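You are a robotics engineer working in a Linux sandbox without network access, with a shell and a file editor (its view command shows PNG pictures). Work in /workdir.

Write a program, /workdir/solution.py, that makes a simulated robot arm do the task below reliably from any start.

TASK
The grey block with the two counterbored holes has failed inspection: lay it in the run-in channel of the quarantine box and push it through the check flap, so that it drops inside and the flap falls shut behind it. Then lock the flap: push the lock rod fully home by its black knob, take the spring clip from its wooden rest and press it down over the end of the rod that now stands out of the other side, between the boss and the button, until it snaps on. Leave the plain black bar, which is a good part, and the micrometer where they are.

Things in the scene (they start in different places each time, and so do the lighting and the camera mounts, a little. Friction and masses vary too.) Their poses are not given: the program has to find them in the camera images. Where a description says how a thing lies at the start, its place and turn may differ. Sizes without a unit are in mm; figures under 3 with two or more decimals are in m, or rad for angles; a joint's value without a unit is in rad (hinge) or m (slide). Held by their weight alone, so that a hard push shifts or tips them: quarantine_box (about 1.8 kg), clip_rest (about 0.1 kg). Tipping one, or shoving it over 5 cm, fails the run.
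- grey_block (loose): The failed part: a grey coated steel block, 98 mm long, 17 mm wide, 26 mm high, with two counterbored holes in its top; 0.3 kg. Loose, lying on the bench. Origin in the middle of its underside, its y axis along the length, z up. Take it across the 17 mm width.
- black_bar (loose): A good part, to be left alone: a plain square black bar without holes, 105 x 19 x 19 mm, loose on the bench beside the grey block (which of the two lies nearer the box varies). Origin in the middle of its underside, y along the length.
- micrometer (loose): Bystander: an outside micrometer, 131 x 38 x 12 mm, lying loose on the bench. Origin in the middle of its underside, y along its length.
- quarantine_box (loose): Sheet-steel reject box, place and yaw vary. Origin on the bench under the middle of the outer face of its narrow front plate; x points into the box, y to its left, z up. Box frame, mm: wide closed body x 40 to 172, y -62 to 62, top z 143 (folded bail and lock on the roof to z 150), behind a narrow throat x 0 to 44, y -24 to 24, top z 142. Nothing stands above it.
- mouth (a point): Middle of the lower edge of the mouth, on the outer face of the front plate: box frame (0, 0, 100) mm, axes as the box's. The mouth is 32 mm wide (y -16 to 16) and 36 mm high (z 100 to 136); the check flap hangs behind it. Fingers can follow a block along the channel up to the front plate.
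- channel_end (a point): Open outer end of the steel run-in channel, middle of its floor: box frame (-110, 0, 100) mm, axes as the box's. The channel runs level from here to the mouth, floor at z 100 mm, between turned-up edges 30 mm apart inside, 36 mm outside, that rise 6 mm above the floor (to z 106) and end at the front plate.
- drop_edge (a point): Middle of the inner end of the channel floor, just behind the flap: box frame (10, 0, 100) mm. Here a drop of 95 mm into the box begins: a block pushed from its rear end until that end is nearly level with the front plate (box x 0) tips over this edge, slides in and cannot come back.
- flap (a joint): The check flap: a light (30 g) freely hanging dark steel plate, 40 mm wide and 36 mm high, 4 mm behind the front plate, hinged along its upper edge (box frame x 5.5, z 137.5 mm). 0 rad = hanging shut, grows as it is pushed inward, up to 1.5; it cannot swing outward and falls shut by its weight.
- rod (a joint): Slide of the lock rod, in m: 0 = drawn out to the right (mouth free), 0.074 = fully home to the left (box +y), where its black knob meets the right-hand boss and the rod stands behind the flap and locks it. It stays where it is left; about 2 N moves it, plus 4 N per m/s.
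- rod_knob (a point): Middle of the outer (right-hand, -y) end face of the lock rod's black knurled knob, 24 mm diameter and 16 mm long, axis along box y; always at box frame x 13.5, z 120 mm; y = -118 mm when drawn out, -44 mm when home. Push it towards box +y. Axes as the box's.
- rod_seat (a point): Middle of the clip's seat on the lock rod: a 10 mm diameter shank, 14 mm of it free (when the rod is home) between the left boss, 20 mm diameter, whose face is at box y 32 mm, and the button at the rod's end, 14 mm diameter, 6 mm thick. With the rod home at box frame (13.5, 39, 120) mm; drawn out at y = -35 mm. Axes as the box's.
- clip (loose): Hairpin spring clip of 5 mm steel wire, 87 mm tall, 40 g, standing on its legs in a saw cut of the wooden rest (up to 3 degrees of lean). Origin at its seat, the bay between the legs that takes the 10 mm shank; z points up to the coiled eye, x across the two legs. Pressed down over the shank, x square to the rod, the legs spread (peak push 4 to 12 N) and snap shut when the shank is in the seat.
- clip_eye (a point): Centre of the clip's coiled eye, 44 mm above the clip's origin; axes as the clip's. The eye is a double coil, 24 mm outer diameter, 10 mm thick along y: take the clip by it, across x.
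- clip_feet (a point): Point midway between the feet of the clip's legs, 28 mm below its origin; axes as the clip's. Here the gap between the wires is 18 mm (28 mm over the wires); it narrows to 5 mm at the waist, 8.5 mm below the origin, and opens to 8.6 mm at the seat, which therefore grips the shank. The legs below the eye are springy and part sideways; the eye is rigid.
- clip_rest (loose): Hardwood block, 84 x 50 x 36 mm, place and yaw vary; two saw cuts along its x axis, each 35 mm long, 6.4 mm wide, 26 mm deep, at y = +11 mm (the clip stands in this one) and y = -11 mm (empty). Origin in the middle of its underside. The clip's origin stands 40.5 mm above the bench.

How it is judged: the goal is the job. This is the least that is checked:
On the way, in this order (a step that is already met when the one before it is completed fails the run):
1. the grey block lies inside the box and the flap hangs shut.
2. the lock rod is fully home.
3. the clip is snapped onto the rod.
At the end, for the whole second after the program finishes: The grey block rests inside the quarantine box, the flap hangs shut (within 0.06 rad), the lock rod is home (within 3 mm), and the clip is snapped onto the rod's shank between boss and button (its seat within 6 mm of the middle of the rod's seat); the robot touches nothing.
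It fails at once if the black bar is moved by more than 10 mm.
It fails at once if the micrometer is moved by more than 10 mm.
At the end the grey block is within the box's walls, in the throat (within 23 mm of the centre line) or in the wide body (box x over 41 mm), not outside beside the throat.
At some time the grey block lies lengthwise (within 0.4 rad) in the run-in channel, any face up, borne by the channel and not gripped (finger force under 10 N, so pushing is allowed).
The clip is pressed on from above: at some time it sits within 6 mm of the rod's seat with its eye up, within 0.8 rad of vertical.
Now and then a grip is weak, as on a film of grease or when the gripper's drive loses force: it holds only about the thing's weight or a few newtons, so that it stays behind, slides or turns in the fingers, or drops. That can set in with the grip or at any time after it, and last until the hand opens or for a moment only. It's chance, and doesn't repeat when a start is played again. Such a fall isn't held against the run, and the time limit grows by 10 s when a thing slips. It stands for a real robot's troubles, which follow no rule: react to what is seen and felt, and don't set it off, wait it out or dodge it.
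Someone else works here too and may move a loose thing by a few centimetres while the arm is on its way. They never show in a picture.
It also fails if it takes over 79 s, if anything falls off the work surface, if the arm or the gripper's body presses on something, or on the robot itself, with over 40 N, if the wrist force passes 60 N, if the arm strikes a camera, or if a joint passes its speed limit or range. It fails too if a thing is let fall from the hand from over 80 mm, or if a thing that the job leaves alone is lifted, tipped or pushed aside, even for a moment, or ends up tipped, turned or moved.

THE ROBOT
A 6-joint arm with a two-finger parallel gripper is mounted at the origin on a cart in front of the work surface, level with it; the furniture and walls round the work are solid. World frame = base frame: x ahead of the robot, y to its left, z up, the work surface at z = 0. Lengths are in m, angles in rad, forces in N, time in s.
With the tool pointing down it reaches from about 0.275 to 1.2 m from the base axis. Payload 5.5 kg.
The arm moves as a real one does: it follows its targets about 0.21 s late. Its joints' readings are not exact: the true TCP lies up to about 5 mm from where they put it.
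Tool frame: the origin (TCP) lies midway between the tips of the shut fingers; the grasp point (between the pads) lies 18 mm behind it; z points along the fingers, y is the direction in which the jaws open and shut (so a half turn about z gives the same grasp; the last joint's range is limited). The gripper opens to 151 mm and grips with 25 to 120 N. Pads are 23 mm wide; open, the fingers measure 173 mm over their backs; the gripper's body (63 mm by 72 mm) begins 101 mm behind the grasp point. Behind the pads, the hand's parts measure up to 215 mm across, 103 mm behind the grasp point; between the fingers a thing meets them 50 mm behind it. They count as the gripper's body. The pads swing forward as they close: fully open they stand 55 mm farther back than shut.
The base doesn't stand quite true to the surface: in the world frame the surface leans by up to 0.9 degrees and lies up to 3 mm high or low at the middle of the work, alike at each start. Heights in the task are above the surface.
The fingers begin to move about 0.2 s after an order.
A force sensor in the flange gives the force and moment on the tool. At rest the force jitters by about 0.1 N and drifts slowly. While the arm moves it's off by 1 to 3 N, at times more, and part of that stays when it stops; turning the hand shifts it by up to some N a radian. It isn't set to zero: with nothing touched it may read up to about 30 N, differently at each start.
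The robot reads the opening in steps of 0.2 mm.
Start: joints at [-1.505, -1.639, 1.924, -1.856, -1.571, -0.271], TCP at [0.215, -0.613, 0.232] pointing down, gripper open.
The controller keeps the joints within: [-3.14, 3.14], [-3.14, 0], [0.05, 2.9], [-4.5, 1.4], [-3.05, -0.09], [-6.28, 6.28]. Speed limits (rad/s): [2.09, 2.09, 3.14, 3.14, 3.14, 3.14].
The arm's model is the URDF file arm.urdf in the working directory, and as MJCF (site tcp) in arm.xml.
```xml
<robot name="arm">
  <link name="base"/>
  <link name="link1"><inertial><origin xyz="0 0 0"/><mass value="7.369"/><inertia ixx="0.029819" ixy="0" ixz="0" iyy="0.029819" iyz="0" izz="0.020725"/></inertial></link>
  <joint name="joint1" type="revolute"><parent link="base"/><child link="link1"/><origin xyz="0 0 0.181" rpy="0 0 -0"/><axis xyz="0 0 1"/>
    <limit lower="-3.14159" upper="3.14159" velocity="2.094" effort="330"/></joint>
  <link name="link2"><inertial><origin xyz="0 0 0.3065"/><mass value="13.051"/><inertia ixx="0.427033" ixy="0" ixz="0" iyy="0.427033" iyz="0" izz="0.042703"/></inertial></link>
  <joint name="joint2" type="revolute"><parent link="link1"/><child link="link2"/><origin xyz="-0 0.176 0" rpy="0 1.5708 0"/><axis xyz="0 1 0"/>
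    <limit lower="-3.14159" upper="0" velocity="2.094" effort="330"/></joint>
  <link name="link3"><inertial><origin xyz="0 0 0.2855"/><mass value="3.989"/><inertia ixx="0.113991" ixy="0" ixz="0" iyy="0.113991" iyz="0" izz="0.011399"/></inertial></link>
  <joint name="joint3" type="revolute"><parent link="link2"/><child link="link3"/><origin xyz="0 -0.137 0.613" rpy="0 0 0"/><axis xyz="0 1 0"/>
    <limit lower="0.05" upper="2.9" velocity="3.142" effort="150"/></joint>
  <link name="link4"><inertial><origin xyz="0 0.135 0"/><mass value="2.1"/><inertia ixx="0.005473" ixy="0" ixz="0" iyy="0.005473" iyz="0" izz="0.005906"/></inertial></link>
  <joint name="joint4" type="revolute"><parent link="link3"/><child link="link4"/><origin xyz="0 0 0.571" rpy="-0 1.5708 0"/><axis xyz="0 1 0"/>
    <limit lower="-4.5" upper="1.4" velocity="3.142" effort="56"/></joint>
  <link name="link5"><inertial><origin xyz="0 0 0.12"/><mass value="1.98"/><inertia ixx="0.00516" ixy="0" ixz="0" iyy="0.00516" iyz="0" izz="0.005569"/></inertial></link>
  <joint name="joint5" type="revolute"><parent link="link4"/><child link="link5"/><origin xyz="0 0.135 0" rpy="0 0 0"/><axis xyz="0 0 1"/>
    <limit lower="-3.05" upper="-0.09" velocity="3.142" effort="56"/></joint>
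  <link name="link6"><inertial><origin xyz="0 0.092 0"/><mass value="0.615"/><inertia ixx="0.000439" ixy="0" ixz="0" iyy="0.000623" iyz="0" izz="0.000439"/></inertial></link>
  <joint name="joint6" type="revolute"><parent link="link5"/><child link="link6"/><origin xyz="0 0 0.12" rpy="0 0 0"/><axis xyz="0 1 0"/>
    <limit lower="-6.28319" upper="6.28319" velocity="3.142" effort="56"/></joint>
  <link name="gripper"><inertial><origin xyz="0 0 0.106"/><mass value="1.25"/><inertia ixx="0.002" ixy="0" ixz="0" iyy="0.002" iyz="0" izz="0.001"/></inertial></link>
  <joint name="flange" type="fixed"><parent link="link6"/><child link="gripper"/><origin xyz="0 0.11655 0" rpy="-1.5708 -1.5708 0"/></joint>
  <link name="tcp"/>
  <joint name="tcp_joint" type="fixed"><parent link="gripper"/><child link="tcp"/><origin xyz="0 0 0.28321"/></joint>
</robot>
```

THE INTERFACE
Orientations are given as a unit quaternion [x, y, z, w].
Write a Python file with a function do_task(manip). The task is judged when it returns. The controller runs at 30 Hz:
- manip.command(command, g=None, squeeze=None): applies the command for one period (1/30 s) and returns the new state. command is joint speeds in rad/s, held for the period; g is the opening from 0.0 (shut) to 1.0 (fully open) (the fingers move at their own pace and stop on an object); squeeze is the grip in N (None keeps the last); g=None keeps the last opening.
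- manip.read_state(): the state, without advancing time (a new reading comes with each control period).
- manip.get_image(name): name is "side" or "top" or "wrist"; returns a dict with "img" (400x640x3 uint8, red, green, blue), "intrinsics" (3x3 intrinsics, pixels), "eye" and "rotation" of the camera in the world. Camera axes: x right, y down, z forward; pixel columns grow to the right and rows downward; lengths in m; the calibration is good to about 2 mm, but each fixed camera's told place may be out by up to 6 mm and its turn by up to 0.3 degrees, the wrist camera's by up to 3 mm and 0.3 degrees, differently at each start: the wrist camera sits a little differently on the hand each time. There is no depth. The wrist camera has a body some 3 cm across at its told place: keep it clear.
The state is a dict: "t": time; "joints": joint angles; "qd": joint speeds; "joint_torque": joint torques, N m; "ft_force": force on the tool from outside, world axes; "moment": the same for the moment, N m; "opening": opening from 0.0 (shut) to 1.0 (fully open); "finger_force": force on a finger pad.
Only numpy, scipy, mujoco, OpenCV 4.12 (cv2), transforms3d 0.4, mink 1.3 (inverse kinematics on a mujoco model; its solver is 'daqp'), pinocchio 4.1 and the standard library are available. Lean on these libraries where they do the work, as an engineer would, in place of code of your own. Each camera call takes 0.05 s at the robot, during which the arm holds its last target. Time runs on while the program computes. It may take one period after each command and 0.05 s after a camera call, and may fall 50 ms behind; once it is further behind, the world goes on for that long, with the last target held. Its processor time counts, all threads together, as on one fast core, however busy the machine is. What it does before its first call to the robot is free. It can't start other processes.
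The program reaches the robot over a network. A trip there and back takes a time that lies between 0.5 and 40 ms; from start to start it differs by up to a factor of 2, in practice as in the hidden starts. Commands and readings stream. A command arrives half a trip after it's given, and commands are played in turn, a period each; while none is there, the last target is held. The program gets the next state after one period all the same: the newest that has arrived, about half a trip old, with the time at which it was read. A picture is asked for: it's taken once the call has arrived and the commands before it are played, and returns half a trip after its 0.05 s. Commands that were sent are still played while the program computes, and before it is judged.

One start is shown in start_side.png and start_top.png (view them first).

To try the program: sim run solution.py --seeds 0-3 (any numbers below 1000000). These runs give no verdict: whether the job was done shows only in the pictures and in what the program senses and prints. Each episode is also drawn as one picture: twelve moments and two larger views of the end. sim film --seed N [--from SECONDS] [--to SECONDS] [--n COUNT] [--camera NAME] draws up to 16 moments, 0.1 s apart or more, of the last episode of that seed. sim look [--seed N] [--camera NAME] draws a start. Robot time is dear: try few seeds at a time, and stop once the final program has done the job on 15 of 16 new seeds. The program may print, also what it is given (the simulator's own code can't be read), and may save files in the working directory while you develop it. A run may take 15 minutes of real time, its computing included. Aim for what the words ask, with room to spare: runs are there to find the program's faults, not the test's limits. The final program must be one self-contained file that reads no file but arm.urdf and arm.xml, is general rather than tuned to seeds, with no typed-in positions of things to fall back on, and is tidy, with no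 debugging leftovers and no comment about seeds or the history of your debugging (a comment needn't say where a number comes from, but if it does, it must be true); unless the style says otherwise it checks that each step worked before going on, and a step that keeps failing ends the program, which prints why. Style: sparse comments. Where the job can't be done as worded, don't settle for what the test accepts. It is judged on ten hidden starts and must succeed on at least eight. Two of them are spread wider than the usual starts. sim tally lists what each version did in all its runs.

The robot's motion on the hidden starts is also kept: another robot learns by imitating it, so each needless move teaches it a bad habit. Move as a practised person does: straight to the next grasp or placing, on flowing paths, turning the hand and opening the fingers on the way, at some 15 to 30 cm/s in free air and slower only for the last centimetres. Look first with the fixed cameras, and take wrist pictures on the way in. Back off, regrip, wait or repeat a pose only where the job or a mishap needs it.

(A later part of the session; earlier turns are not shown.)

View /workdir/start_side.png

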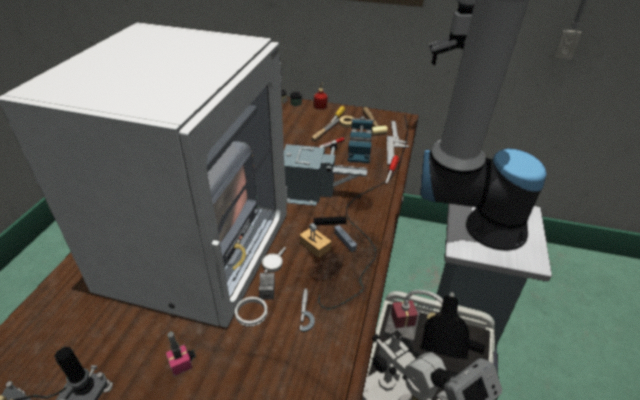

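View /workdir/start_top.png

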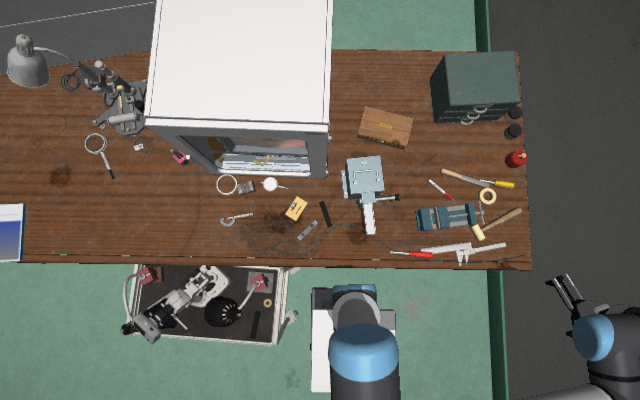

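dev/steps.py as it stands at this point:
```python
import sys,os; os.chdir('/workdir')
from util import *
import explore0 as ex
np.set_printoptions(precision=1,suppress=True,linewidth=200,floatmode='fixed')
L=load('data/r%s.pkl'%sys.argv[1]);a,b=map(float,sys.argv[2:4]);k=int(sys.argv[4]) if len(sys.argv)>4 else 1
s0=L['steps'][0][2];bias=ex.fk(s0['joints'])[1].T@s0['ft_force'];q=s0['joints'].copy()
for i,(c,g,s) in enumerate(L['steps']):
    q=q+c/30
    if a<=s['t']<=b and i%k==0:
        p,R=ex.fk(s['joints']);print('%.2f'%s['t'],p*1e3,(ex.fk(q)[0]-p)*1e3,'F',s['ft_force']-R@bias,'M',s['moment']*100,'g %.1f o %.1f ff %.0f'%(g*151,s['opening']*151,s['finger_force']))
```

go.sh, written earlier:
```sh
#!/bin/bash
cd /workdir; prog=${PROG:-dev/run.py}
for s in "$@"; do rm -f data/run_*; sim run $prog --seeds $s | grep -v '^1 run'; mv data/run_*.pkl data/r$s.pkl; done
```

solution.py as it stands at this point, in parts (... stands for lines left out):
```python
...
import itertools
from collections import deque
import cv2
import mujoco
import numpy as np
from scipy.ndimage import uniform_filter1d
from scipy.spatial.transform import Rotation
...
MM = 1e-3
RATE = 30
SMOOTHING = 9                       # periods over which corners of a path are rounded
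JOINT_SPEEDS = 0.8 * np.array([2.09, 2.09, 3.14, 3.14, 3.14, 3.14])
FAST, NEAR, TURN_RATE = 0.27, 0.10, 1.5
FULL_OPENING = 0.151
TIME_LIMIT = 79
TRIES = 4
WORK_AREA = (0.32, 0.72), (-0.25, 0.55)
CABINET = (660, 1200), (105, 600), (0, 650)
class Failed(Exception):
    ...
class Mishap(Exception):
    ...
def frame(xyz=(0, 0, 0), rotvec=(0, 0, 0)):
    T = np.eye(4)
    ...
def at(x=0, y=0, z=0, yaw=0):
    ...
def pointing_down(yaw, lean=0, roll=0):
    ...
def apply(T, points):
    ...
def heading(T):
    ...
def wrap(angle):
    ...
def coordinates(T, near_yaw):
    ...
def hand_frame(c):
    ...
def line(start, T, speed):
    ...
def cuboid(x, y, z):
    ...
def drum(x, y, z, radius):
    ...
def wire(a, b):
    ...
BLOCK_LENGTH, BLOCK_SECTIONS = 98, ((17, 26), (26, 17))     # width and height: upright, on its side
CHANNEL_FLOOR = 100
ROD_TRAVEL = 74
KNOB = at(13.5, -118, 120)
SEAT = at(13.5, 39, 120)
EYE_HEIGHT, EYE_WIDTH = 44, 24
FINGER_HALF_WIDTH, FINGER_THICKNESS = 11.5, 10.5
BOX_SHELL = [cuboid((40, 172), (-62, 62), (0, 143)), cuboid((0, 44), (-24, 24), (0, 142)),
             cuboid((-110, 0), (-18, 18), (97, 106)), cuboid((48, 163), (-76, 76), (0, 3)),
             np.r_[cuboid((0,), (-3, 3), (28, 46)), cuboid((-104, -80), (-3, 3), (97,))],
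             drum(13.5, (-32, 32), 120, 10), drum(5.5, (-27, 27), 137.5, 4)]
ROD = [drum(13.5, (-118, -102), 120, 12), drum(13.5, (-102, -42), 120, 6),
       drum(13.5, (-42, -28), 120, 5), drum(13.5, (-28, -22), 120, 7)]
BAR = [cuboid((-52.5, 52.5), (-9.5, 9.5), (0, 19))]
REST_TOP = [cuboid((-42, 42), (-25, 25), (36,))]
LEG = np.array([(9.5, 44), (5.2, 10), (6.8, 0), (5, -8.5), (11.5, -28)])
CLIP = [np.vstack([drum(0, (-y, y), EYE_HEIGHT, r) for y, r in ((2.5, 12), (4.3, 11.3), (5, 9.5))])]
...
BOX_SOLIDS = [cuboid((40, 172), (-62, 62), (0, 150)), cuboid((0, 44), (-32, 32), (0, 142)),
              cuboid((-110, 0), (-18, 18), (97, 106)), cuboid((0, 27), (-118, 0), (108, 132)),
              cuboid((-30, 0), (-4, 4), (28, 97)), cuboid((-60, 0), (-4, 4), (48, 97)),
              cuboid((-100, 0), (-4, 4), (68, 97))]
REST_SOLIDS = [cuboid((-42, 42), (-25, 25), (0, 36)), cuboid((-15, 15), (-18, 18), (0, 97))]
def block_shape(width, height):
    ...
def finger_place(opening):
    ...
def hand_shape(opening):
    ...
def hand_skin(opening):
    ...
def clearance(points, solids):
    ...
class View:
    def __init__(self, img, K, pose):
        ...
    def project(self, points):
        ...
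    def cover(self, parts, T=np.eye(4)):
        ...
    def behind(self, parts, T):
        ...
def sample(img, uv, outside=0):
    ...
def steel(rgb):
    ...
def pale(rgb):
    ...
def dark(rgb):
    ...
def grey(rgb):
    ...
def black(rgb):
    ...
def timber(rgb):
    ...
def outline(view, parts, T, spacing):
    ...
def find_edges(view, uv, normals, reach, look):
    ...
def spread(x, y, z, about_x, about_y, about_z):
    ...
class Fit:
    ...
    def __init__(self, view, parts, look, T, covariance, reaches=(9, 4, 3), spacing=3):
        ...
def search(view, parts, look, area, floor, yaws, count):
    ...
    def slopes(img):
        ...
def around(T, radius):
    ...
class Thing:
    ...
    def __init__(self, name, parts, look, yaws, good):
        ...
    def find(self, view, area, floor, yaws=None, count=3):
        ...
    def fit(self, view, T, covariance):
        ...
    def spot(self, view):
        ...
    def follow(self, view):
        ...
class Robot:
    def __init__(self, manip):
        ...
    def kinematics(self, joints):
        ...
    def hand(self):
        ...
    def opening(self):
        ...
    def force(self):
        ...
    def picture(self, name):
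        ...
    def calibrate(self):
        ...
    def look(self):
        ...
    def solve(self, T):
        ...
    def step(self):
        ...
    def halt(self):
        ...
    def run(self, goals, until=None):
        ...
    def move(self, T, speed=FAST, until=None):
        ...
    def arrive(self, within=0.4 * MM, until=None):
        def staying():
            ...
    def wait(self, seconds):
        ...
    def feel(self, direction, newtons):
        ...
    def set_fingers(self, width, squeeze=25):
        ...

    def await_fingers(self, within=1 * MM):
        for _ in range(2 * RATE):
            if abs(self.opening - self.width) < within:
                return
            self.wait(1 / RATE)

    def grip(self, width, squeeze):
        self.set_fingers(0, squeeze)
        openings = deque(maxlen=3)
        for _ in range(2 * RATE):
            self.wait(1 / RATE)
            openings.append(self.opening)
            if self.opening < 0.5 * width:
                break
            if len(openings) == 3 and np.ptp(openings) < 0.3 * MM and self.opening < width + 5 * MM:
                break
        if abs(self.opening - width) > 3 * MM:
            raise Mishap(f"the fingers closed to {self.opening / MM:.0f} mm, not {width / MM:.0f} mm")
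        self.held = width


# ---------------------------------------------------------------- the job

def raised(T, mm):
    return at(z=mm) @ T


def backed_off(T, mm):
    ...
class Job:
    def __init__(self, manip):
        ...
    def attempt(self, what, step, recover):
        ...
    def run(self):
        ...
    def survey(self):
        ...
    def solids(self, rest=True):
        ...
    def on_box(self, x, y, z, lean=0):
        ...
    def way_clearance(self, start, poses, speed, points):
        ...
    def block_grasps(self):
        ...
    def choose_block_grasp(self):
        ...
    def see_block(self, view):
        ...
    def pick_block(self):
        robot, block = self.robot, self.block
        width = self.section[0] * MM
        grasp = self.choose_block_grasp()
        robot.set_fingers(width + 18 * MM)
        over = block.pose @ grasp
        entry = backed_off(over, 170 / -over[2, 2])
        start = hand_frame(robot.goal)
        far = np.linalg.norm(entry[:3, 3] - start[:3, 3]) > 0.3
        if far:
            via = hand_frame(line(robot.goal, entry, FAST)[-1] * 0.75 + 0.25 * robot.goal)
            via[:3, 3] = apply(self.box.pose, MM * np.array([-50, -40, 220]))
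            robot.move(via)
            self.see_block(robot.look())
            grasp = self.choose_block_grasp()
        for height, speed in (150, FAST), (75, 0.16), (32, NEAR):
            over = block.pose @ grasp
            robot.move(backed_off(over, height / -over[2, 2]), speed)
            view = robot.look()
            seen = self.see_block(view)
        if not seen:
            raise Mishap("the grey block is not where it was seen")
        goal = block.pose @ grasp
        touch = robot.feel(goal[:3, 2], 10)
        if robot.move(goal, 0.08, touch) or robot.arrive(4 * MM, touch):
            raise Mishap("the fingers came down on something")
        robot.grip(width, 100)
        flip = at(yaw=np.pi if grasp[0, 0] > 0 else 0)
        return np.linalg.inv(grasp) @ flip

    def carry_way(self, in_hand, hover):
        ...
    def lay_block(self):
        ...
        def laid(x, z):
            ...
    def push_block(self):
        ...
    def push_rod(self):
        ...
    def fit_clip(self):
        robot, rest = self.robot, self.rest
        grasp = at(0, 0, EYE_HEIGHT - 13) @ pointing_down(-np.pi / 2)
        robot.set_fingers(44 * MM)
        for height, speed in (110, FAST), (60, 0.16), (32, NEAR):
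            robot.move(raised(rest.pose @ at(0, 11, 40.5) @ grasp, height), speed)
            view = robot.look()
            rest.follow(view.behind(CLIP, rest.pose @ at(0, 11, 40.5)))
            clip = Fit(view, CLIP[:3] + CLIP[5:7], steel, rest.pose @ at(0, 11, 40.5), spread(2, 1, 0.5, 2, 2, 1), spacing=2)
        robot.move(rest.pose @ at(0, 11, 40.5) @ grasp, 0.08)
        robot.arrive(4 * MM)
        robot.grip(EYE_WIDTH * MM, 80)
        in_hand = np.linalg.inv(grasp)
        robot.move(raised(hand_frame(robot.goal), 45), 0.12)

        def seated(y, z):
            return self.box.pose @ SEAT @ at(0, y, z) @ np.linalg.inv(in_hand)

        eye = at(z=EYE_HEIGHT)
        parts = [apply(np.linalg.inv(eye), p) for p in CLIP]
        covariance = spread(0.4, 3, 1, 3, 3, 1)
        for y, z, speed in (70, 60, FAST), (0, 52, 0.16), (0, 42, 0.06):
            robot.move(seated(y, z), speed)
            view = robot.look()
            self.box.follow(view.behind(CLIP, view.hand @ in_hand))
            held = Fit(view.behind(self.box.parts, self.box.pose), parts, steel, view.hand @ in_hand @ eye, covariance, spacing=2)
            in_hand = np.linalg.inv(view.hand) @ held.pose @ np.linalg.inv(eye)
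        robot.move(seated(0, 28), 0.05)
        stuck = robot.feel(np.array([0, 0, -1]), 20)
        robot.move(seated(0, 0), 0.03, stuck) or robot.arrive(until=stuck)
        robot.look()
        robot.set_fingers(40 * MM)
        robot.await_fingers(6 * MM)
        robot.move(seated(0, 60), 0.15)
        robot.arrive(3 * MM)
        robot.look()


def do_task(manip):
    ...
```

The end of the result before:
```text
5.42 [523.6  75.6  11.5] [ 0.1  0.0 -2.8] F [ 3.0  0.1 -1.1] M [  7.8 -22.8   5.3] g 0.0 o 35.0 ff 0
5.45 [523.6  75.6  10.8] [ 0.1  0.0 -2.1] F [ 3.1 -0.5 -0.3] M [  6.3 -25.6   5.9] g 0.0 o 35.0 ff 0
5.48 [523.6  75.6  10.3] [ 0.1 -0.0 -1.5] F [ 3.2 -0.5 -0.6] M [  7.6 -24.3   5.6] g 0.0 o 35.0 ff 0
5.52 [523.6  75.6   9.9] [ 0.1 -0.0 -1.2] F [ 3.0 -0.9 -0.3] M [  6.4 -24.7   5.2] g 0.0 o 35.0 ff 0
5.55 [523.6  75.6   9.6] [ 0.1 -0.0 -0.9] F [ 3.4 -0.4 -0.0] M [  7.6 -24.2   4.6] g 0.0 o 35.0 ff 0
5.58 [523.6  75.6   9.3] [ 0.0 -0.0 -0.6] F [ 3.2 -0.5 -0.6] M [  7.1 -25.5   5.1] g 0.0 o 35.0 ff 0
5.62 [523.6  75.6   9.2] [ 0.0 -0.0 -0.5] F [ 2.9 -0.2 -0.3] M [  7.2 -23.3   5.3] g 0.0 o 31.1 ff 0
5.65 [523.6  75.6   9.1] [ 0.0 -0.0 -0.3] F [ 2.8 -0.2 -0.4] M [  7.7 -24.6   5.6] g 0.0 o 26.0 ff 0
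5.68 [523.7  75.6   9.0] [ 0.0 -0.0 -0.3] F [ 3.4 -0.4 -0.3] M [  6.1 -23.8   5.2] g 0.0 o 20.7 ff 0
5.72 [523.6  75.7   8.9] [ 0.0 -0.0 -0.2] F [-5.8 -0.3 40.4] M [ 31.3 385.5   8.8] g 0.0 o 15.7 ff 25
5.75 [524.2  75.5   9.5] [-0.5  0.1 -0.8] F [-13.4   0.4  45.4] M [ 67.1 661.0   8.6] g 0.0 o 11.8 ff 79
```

```bash
cd /workdir; python3 - <<'E'
s=open('solution.py').read()
a=s.index("    def grip(");b=s.index("# ---------------------------------------------------------------- the job")
s=s[:a]+'''    def grip(self, width, squeeze):
        """Close gently, so as not to press the thing on its support; the full squeeze comes with the lift."""
        self.set_fingers(width + 3 * MM)
        self.wait(0.1)
        while self.state["finger_force"] < 12 and self.opening > 0.5 * width:
            self.width = max(0, self.width - 1.5 * MM)
            self.wait(1 / RATE)
        if abs(self.opening - width) > 4 * MM:
            raise Mishap(f"the fingers closed to {self.opening / MM:.0f} mm, not {width / MM:.0f} mm")
        self.set_fingers(0, squeeze)
        self.held = width


'''+s[b:]
s=s.replace("robot.grip(width, 100)","robot.grip(width, 60)").replace("robot.grip(EYE_WIDTH * MM, 80)","robot.grip(EYE_WIDTH * MM, 60)")
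open('solution.py','w').write(s)
E
dev/go.sh 0; cd dev; python3 steps.py 0 5.6 6.8; python3 show.py 0
```

View /workdir/pics/a.png

View /workdir/pics/b.png

```text
seed 0: ran (26.12 s, 0.56 s of it while the program computed)
  peaks (forces smoothed over 0.04 s; joint_speed as a share of its limit): {'wrist_N': 19.11, 'joint_speed': 0.32}
seed 0 drawn, picture: /workdir/pics/film_42_0.png
5.62 [523.6  75.5   9.4] [ 0.0 -0.0 -0.5] F [ 3.0 -0.3 -0.5] M [  7.3 -23.9   5.9] g 14.0 o 31.1 ff 0
5.66 [523.6  75.5   9.3] [ 0.0 -0.0 -0.4] F [ 3.5 -0.6 -0.7] M [  7.4 -24.0   5.7] g 12.5 o 26.0 ff 0
5.69 [523.6  75.5   9.2] [ 0.0 -0.0 -0.3] F [ 3.1 -0.8 -0.5] M [  6.9 -24.2   5.0] g 11.0 o 21.1 ff 0
5.72 [523.6  75.5   9.1] [ 0.0 -0.0 -0.2] F [ 3.4 -0.9 -0.3] M [  6.7 -25.0   6.1] g 9.5 o 18.7 ff 0
5.76 [523.6  75.5   9.0] [ 0.0 -0.0 -0.1] F [2.6 0.1 0.4] M [34.2  8.7  6.3] g 8.0 o 17.3 ff 1
5.79 [523.7  75.5   9.1] [-0.1 -0.0 -0.2] F [ 1.4 -0.2  6.1] M [32.0 55.3  6.2] g 6.5 o 16.1 ff 16
5.83 [523.9  75.5   9.3] [-0.3  0.0  0.2] F [-1.0  0.3 10.4] M [ 42.8 153.6   6.6] g 0.0 o 15.0 ff 32
5.86 [524.0  75.4   9.5] [-0.4  0.1  1.1] F [-2.0  0.8 14.1] M [ 48.8 206.8   6.4] g 0.0 o 14.0 ff 47
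5.89 [524.2  75.4   9.7] [-0.5  0.1  2.6] F [-0.9  0.3 11.4] M [ 45.0 152.0   6.6] g 0.0 o 13.0 ff 60
5.92 [524.0  75.5   9.8] [-0.4  0.1  4.7] F [ 5.5 -0.2 -1.1] M [ 13.9 -89.9   6.0] g 0.0 o 12.8 ff 61
5.96 [523.7  75.5   9.9] [-0.1  0.0  7.3] F [ 3.4 -0.4 -5.4] M [  8.9 -20.5   6.0] g 0.0 o 12.8 ff 61
5.99 [523.4  75.6  10.4] [ 0.3 -0.0 10.2] F [ 3.5  0.5 -5.4] M [  9.7 -18.1   6.2] g 0.0 o 12.8 ff 61
6.03 [523.2  75.6  11.3] [ 0.5 -0.1 13.1] F [ 3.0  0.4 -5.2] M [ 10.8 -20.6   6.9] g 0.0 o 12.8 ff 61
6.06 [523.1  75.6  12.8] [ 0.5 -0.1 16.1] F [ 3.5  0.1 -5.7] M [  9.4 -22.9   6.0] g 0.0 o 12.8 ff 61
6.09 [523.0  75.6  14.7] [ 0.6 -0.1 19.2] F [ 3.6  0.3 -6.5] M [ 11.6 -22.0   6.6] g 0.0 o 12.8 ff 61
6.12 [523.0  75.6  17.1] [ 0.4 -0.6 21.9] F [ 3.1 -0.1 -5.9] M [  8.4 -23.7   5.8] g 0.0 o 12.8 ff 61
6.16 [523.0  75.6  19.9] [-0.1 -1.5 24.2] F [ 2.7  0.1 -5.3] M [ 11.7 -24.4   5.9] g 0.0 o 12.8 ff 61
6.19 [523.1  75.5  23.3] [-0.7 -2.8 26.1] F [ 3.4 -1.3 -5.2] M [ 10.6 -26.9   5.9] g 0.0 o 12.8 ff 61
6.22 [523.0  75.3  27.0] [-1.5 -4.5 27.7] F [ 2.6 -1.6 -5.4] M [ 14.4 -27.9   5.6] g 0.0 o 12.8 ff 61
6.26 [522.9  74.9  31.1] [-2.5 -6.4 29.0] F [ 2.5 -0.5 -5.2] M [ 19.4 -29.4   5.8] g 0.0 o 12.8 ff 61
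6.29 [522.7  74.2  35.5] [-3.5 -8.6 30.1] F [ 2.7 -0.6 -4.3] M [ 22.7 -31.3   6.3] g 0.0 o 12.8 ff 61
6.33 [522.4  73.3  40.1] [ -4.7 -11.0  31.1] F [ 2.6 -0.2 -3.7] M [ 24.8 -31.0   6.7] g 0.0 o 12.8 ff 61
6.36 [521.9  71.9  44.9] [ -5.9 -13.5  31.9] F [ 3.7 -0.3 -4.7] M [ 22.5 -33.1   7.1] g 0.0 o 12.8 ff 61
6.39 [521.2  70.3  49.9] [ -7.1 -16.0  32.7] F [ 3.7 -0.4 -5.2] M [ 22.7 -32.9   6.1] g 0.0 o 12.8 ff 61
6.42 [520.3  68.2  55.0] [ -8.1 -18.2  33.3] F [ 2.3  0.4 -5.6] M [ 25.4 -31.8   6.2] g 0.0 o 12.8 ff 61
6.46 [519.3  65.7  60.2] [ -9.0 -19.9  33.8] F [ 3.5  0.0 -5.2] M [ 23.7 -32.5   6.5] g 0.0 o 12.8 ff 61
6.49 [518.1  62.8  65.6] [ -9.7 -21.3  34.1] F [ 2.5 -0.0 -5.9] M [ 18.9 -32.2   6.0] g 0.0 o 12.8 ff 61
6.53 [516.7  59.6  71.1] [-10.2 -22.4  34.4] F [ 3.1 -2.0 -5.3] M [ 15.9 -32.7   6.1] g 0.0 o 12.8 ff 61
6.56 [515.2  56.1  76.6] [-10.7 -23.2  34.6] F [ 1.6 -2.3 -5.2] M [ 14.0 -29.8   5.9] g 0.0 o 12.8 ff 61
6.59 [513.7  52.5  82.2] [-11.0 -23.8  34.7] F [ 3.5 -1.4 -5.4] M [  9.5 -31.4   6.6] g 0.0 o 12.8 ff 61
6.62 [512.0  48.7  87.8] [-11.3 -24.3  34.8] F [ 3.3 -0.8 -4.1] M [  7.1 -31.4   5.8] g 0.0 o 12.8 ff 61
6.71 [507.9  39.1 101.6] [ -9.1 -19.0  26.1] F [ 5.5 -2.1 -2.0] M [-20.9 -23.7   7.4] g 0.0 o 12.8 ff 61
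6.74 [506.5  35.7 106.4] [ -9.7 -20.1  25.7] F [ 3.5 -1.8 -2.9] M [ -5.4 -28.6   5.0] g 0.0 o 12.8 ff 61
6.78 [505.0  32.5 110.7] [-10.3 -21.5  25.0] F [ 3.9 -1.6 -4.4] M [  4.2 -32.1   7.3] g 0.0 o 12.8 ff 61
0 0.0 dark 2 0.91 150 [ -2.    0.4 -56.2] [-0.2  0.   0. ] 
2 2.8 steel 11 0.64 195 [535.  -76.5  -1.2] [-11.5  -0.4   0. ] 
2 2.8 steel 11 0.63 194 [535.  -76.5  -1.2] [-11.5  -0.4   0. ] 
2 2.8 steel 11 0.59 185 [535.4 -75.4  -1.4] [-12.   -0.1  -0.6] 
2 2.8 grey 1 0.68 15 [523.3  74.4  -0.2] [63.6 -0.   0. ] 
2 2.8 grey 1 0.68 15 [523.1  74.7  -0.3] [64. -0.  0.] 
2 2.8 grey 1 0.47 15 [499.6  22.7  -0.1] [66.6  0.   0. ] 
3 3.6 steel 11 0.80 334 [534.6 -75.8  -0.9] [-11.4  -0.3  -0. ] 
3 3.6 grey 1 0.89 43 [524.6  75.1  -1.1] [61.1  0.   0. ] 
4 4.1 steel 11 0.88 151 [534.  -74.9  -0.9] [-11.4  -0.2   0.1] 
4 4.1 grey 1 0.95 84 [523.9  75.4  -0.8] [61.1  0.   0.1] 
5 4.6 steel 11 0.81 135 [533.7 -74.8  -0.7] [-11.3  -0.2   0.1] 
5 4.6 grey 1 0.96 101 [523.6  75.5  -0.6] [61.  0. -0.] 
6 6.6 grey 1 0.83 62 [512.2  48.8  77.1] [46.8  0.  -0. ] inhand [-0.2 -0.1 10.7] [-180.    -0.   179.9]
7 7.1 steel 11 0.71 283 [533.9 -76.   -0.3] [-11.3  -0.3  -0. ] 
8 7.6 steel 11 0.73 69 [534.2 -74.7  -0.8] [-10.3  -0.3   0. ] 
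11 12.9 steel 11 0.80 190 [535.  -77.3  -0.6] [-11.7  -0.4  -0. ] 
12 15.5 steel 11 0.88 268 [535.3 -76.6  -1.5] [-11.5  -0.2  -0.2] 
13 17.6 timber 1 0.91 53 [541.  284.8   2.9] [ 5.6 -0.1  0. ] 
13 17.6 steel 5 0.80 37 [540.1 295.6  43.4] [ 5.6 -0.2  0.2] 
14 17.9 timber 1 0.93 82 [540.7 286.    2.5] [ 5.6 -0.1  0.1] 
14 17.9 steel 5 0.81 71 [539.7 296.6  43. ] [ 5.7 -0.3 -0.2] 
15 18.2 timber 1 0.56 91 [540.5 286.5   2.2] [ 5.7 -0.1  0.1] 
15 18.2 timber 1 0.56 91 [540.5 286.6   1.8] [ 5.7 -0.  -0. ] 
15 18.2 timber 1 0.27 94 [561.1 282.5   2.7] [ 5.6 -0.   0. ] 
15 18.2 steel 5 0.77 79 [539.5 297.1  42.7] [ 5.8 -0.3 -0.2] 
16 20.9 steel 11 0.71 80 [534.7 -74.5  -1.6] [-11.3  -0.2  -0.2] 
16 20.9 steel 9 0.93 98 [561.  112.3 193.7] [-6.1 -0.  -0.1] inhand [  0.8  -0.  -13. ] [ -90.    -0.2 -180. ]
17 21.4 steel 11 0.83 311 [535.  -75.4  -1.2] [-11.4  -0.2  -0.1] 
17 21.4 steel 9 0.92 99 [565.2  14.9 218.1] [-11.1  -0.1  -0.1] inhand [  0.9   0.  -13.1] [ -89.9   -0.2 -180. ]
18 21.6 steel 11 0.88 401 [535.3 -75.4  -1.3] [-11.4  -0.3  -0.1] 
18 21.6 steel 9 0.93 98 [560.2 -14.7 216.6] [-11.4  -0.1  -0.2] inhand [  0.9   0.  -13.2] [ -90.    -0.2 -180. ]
```

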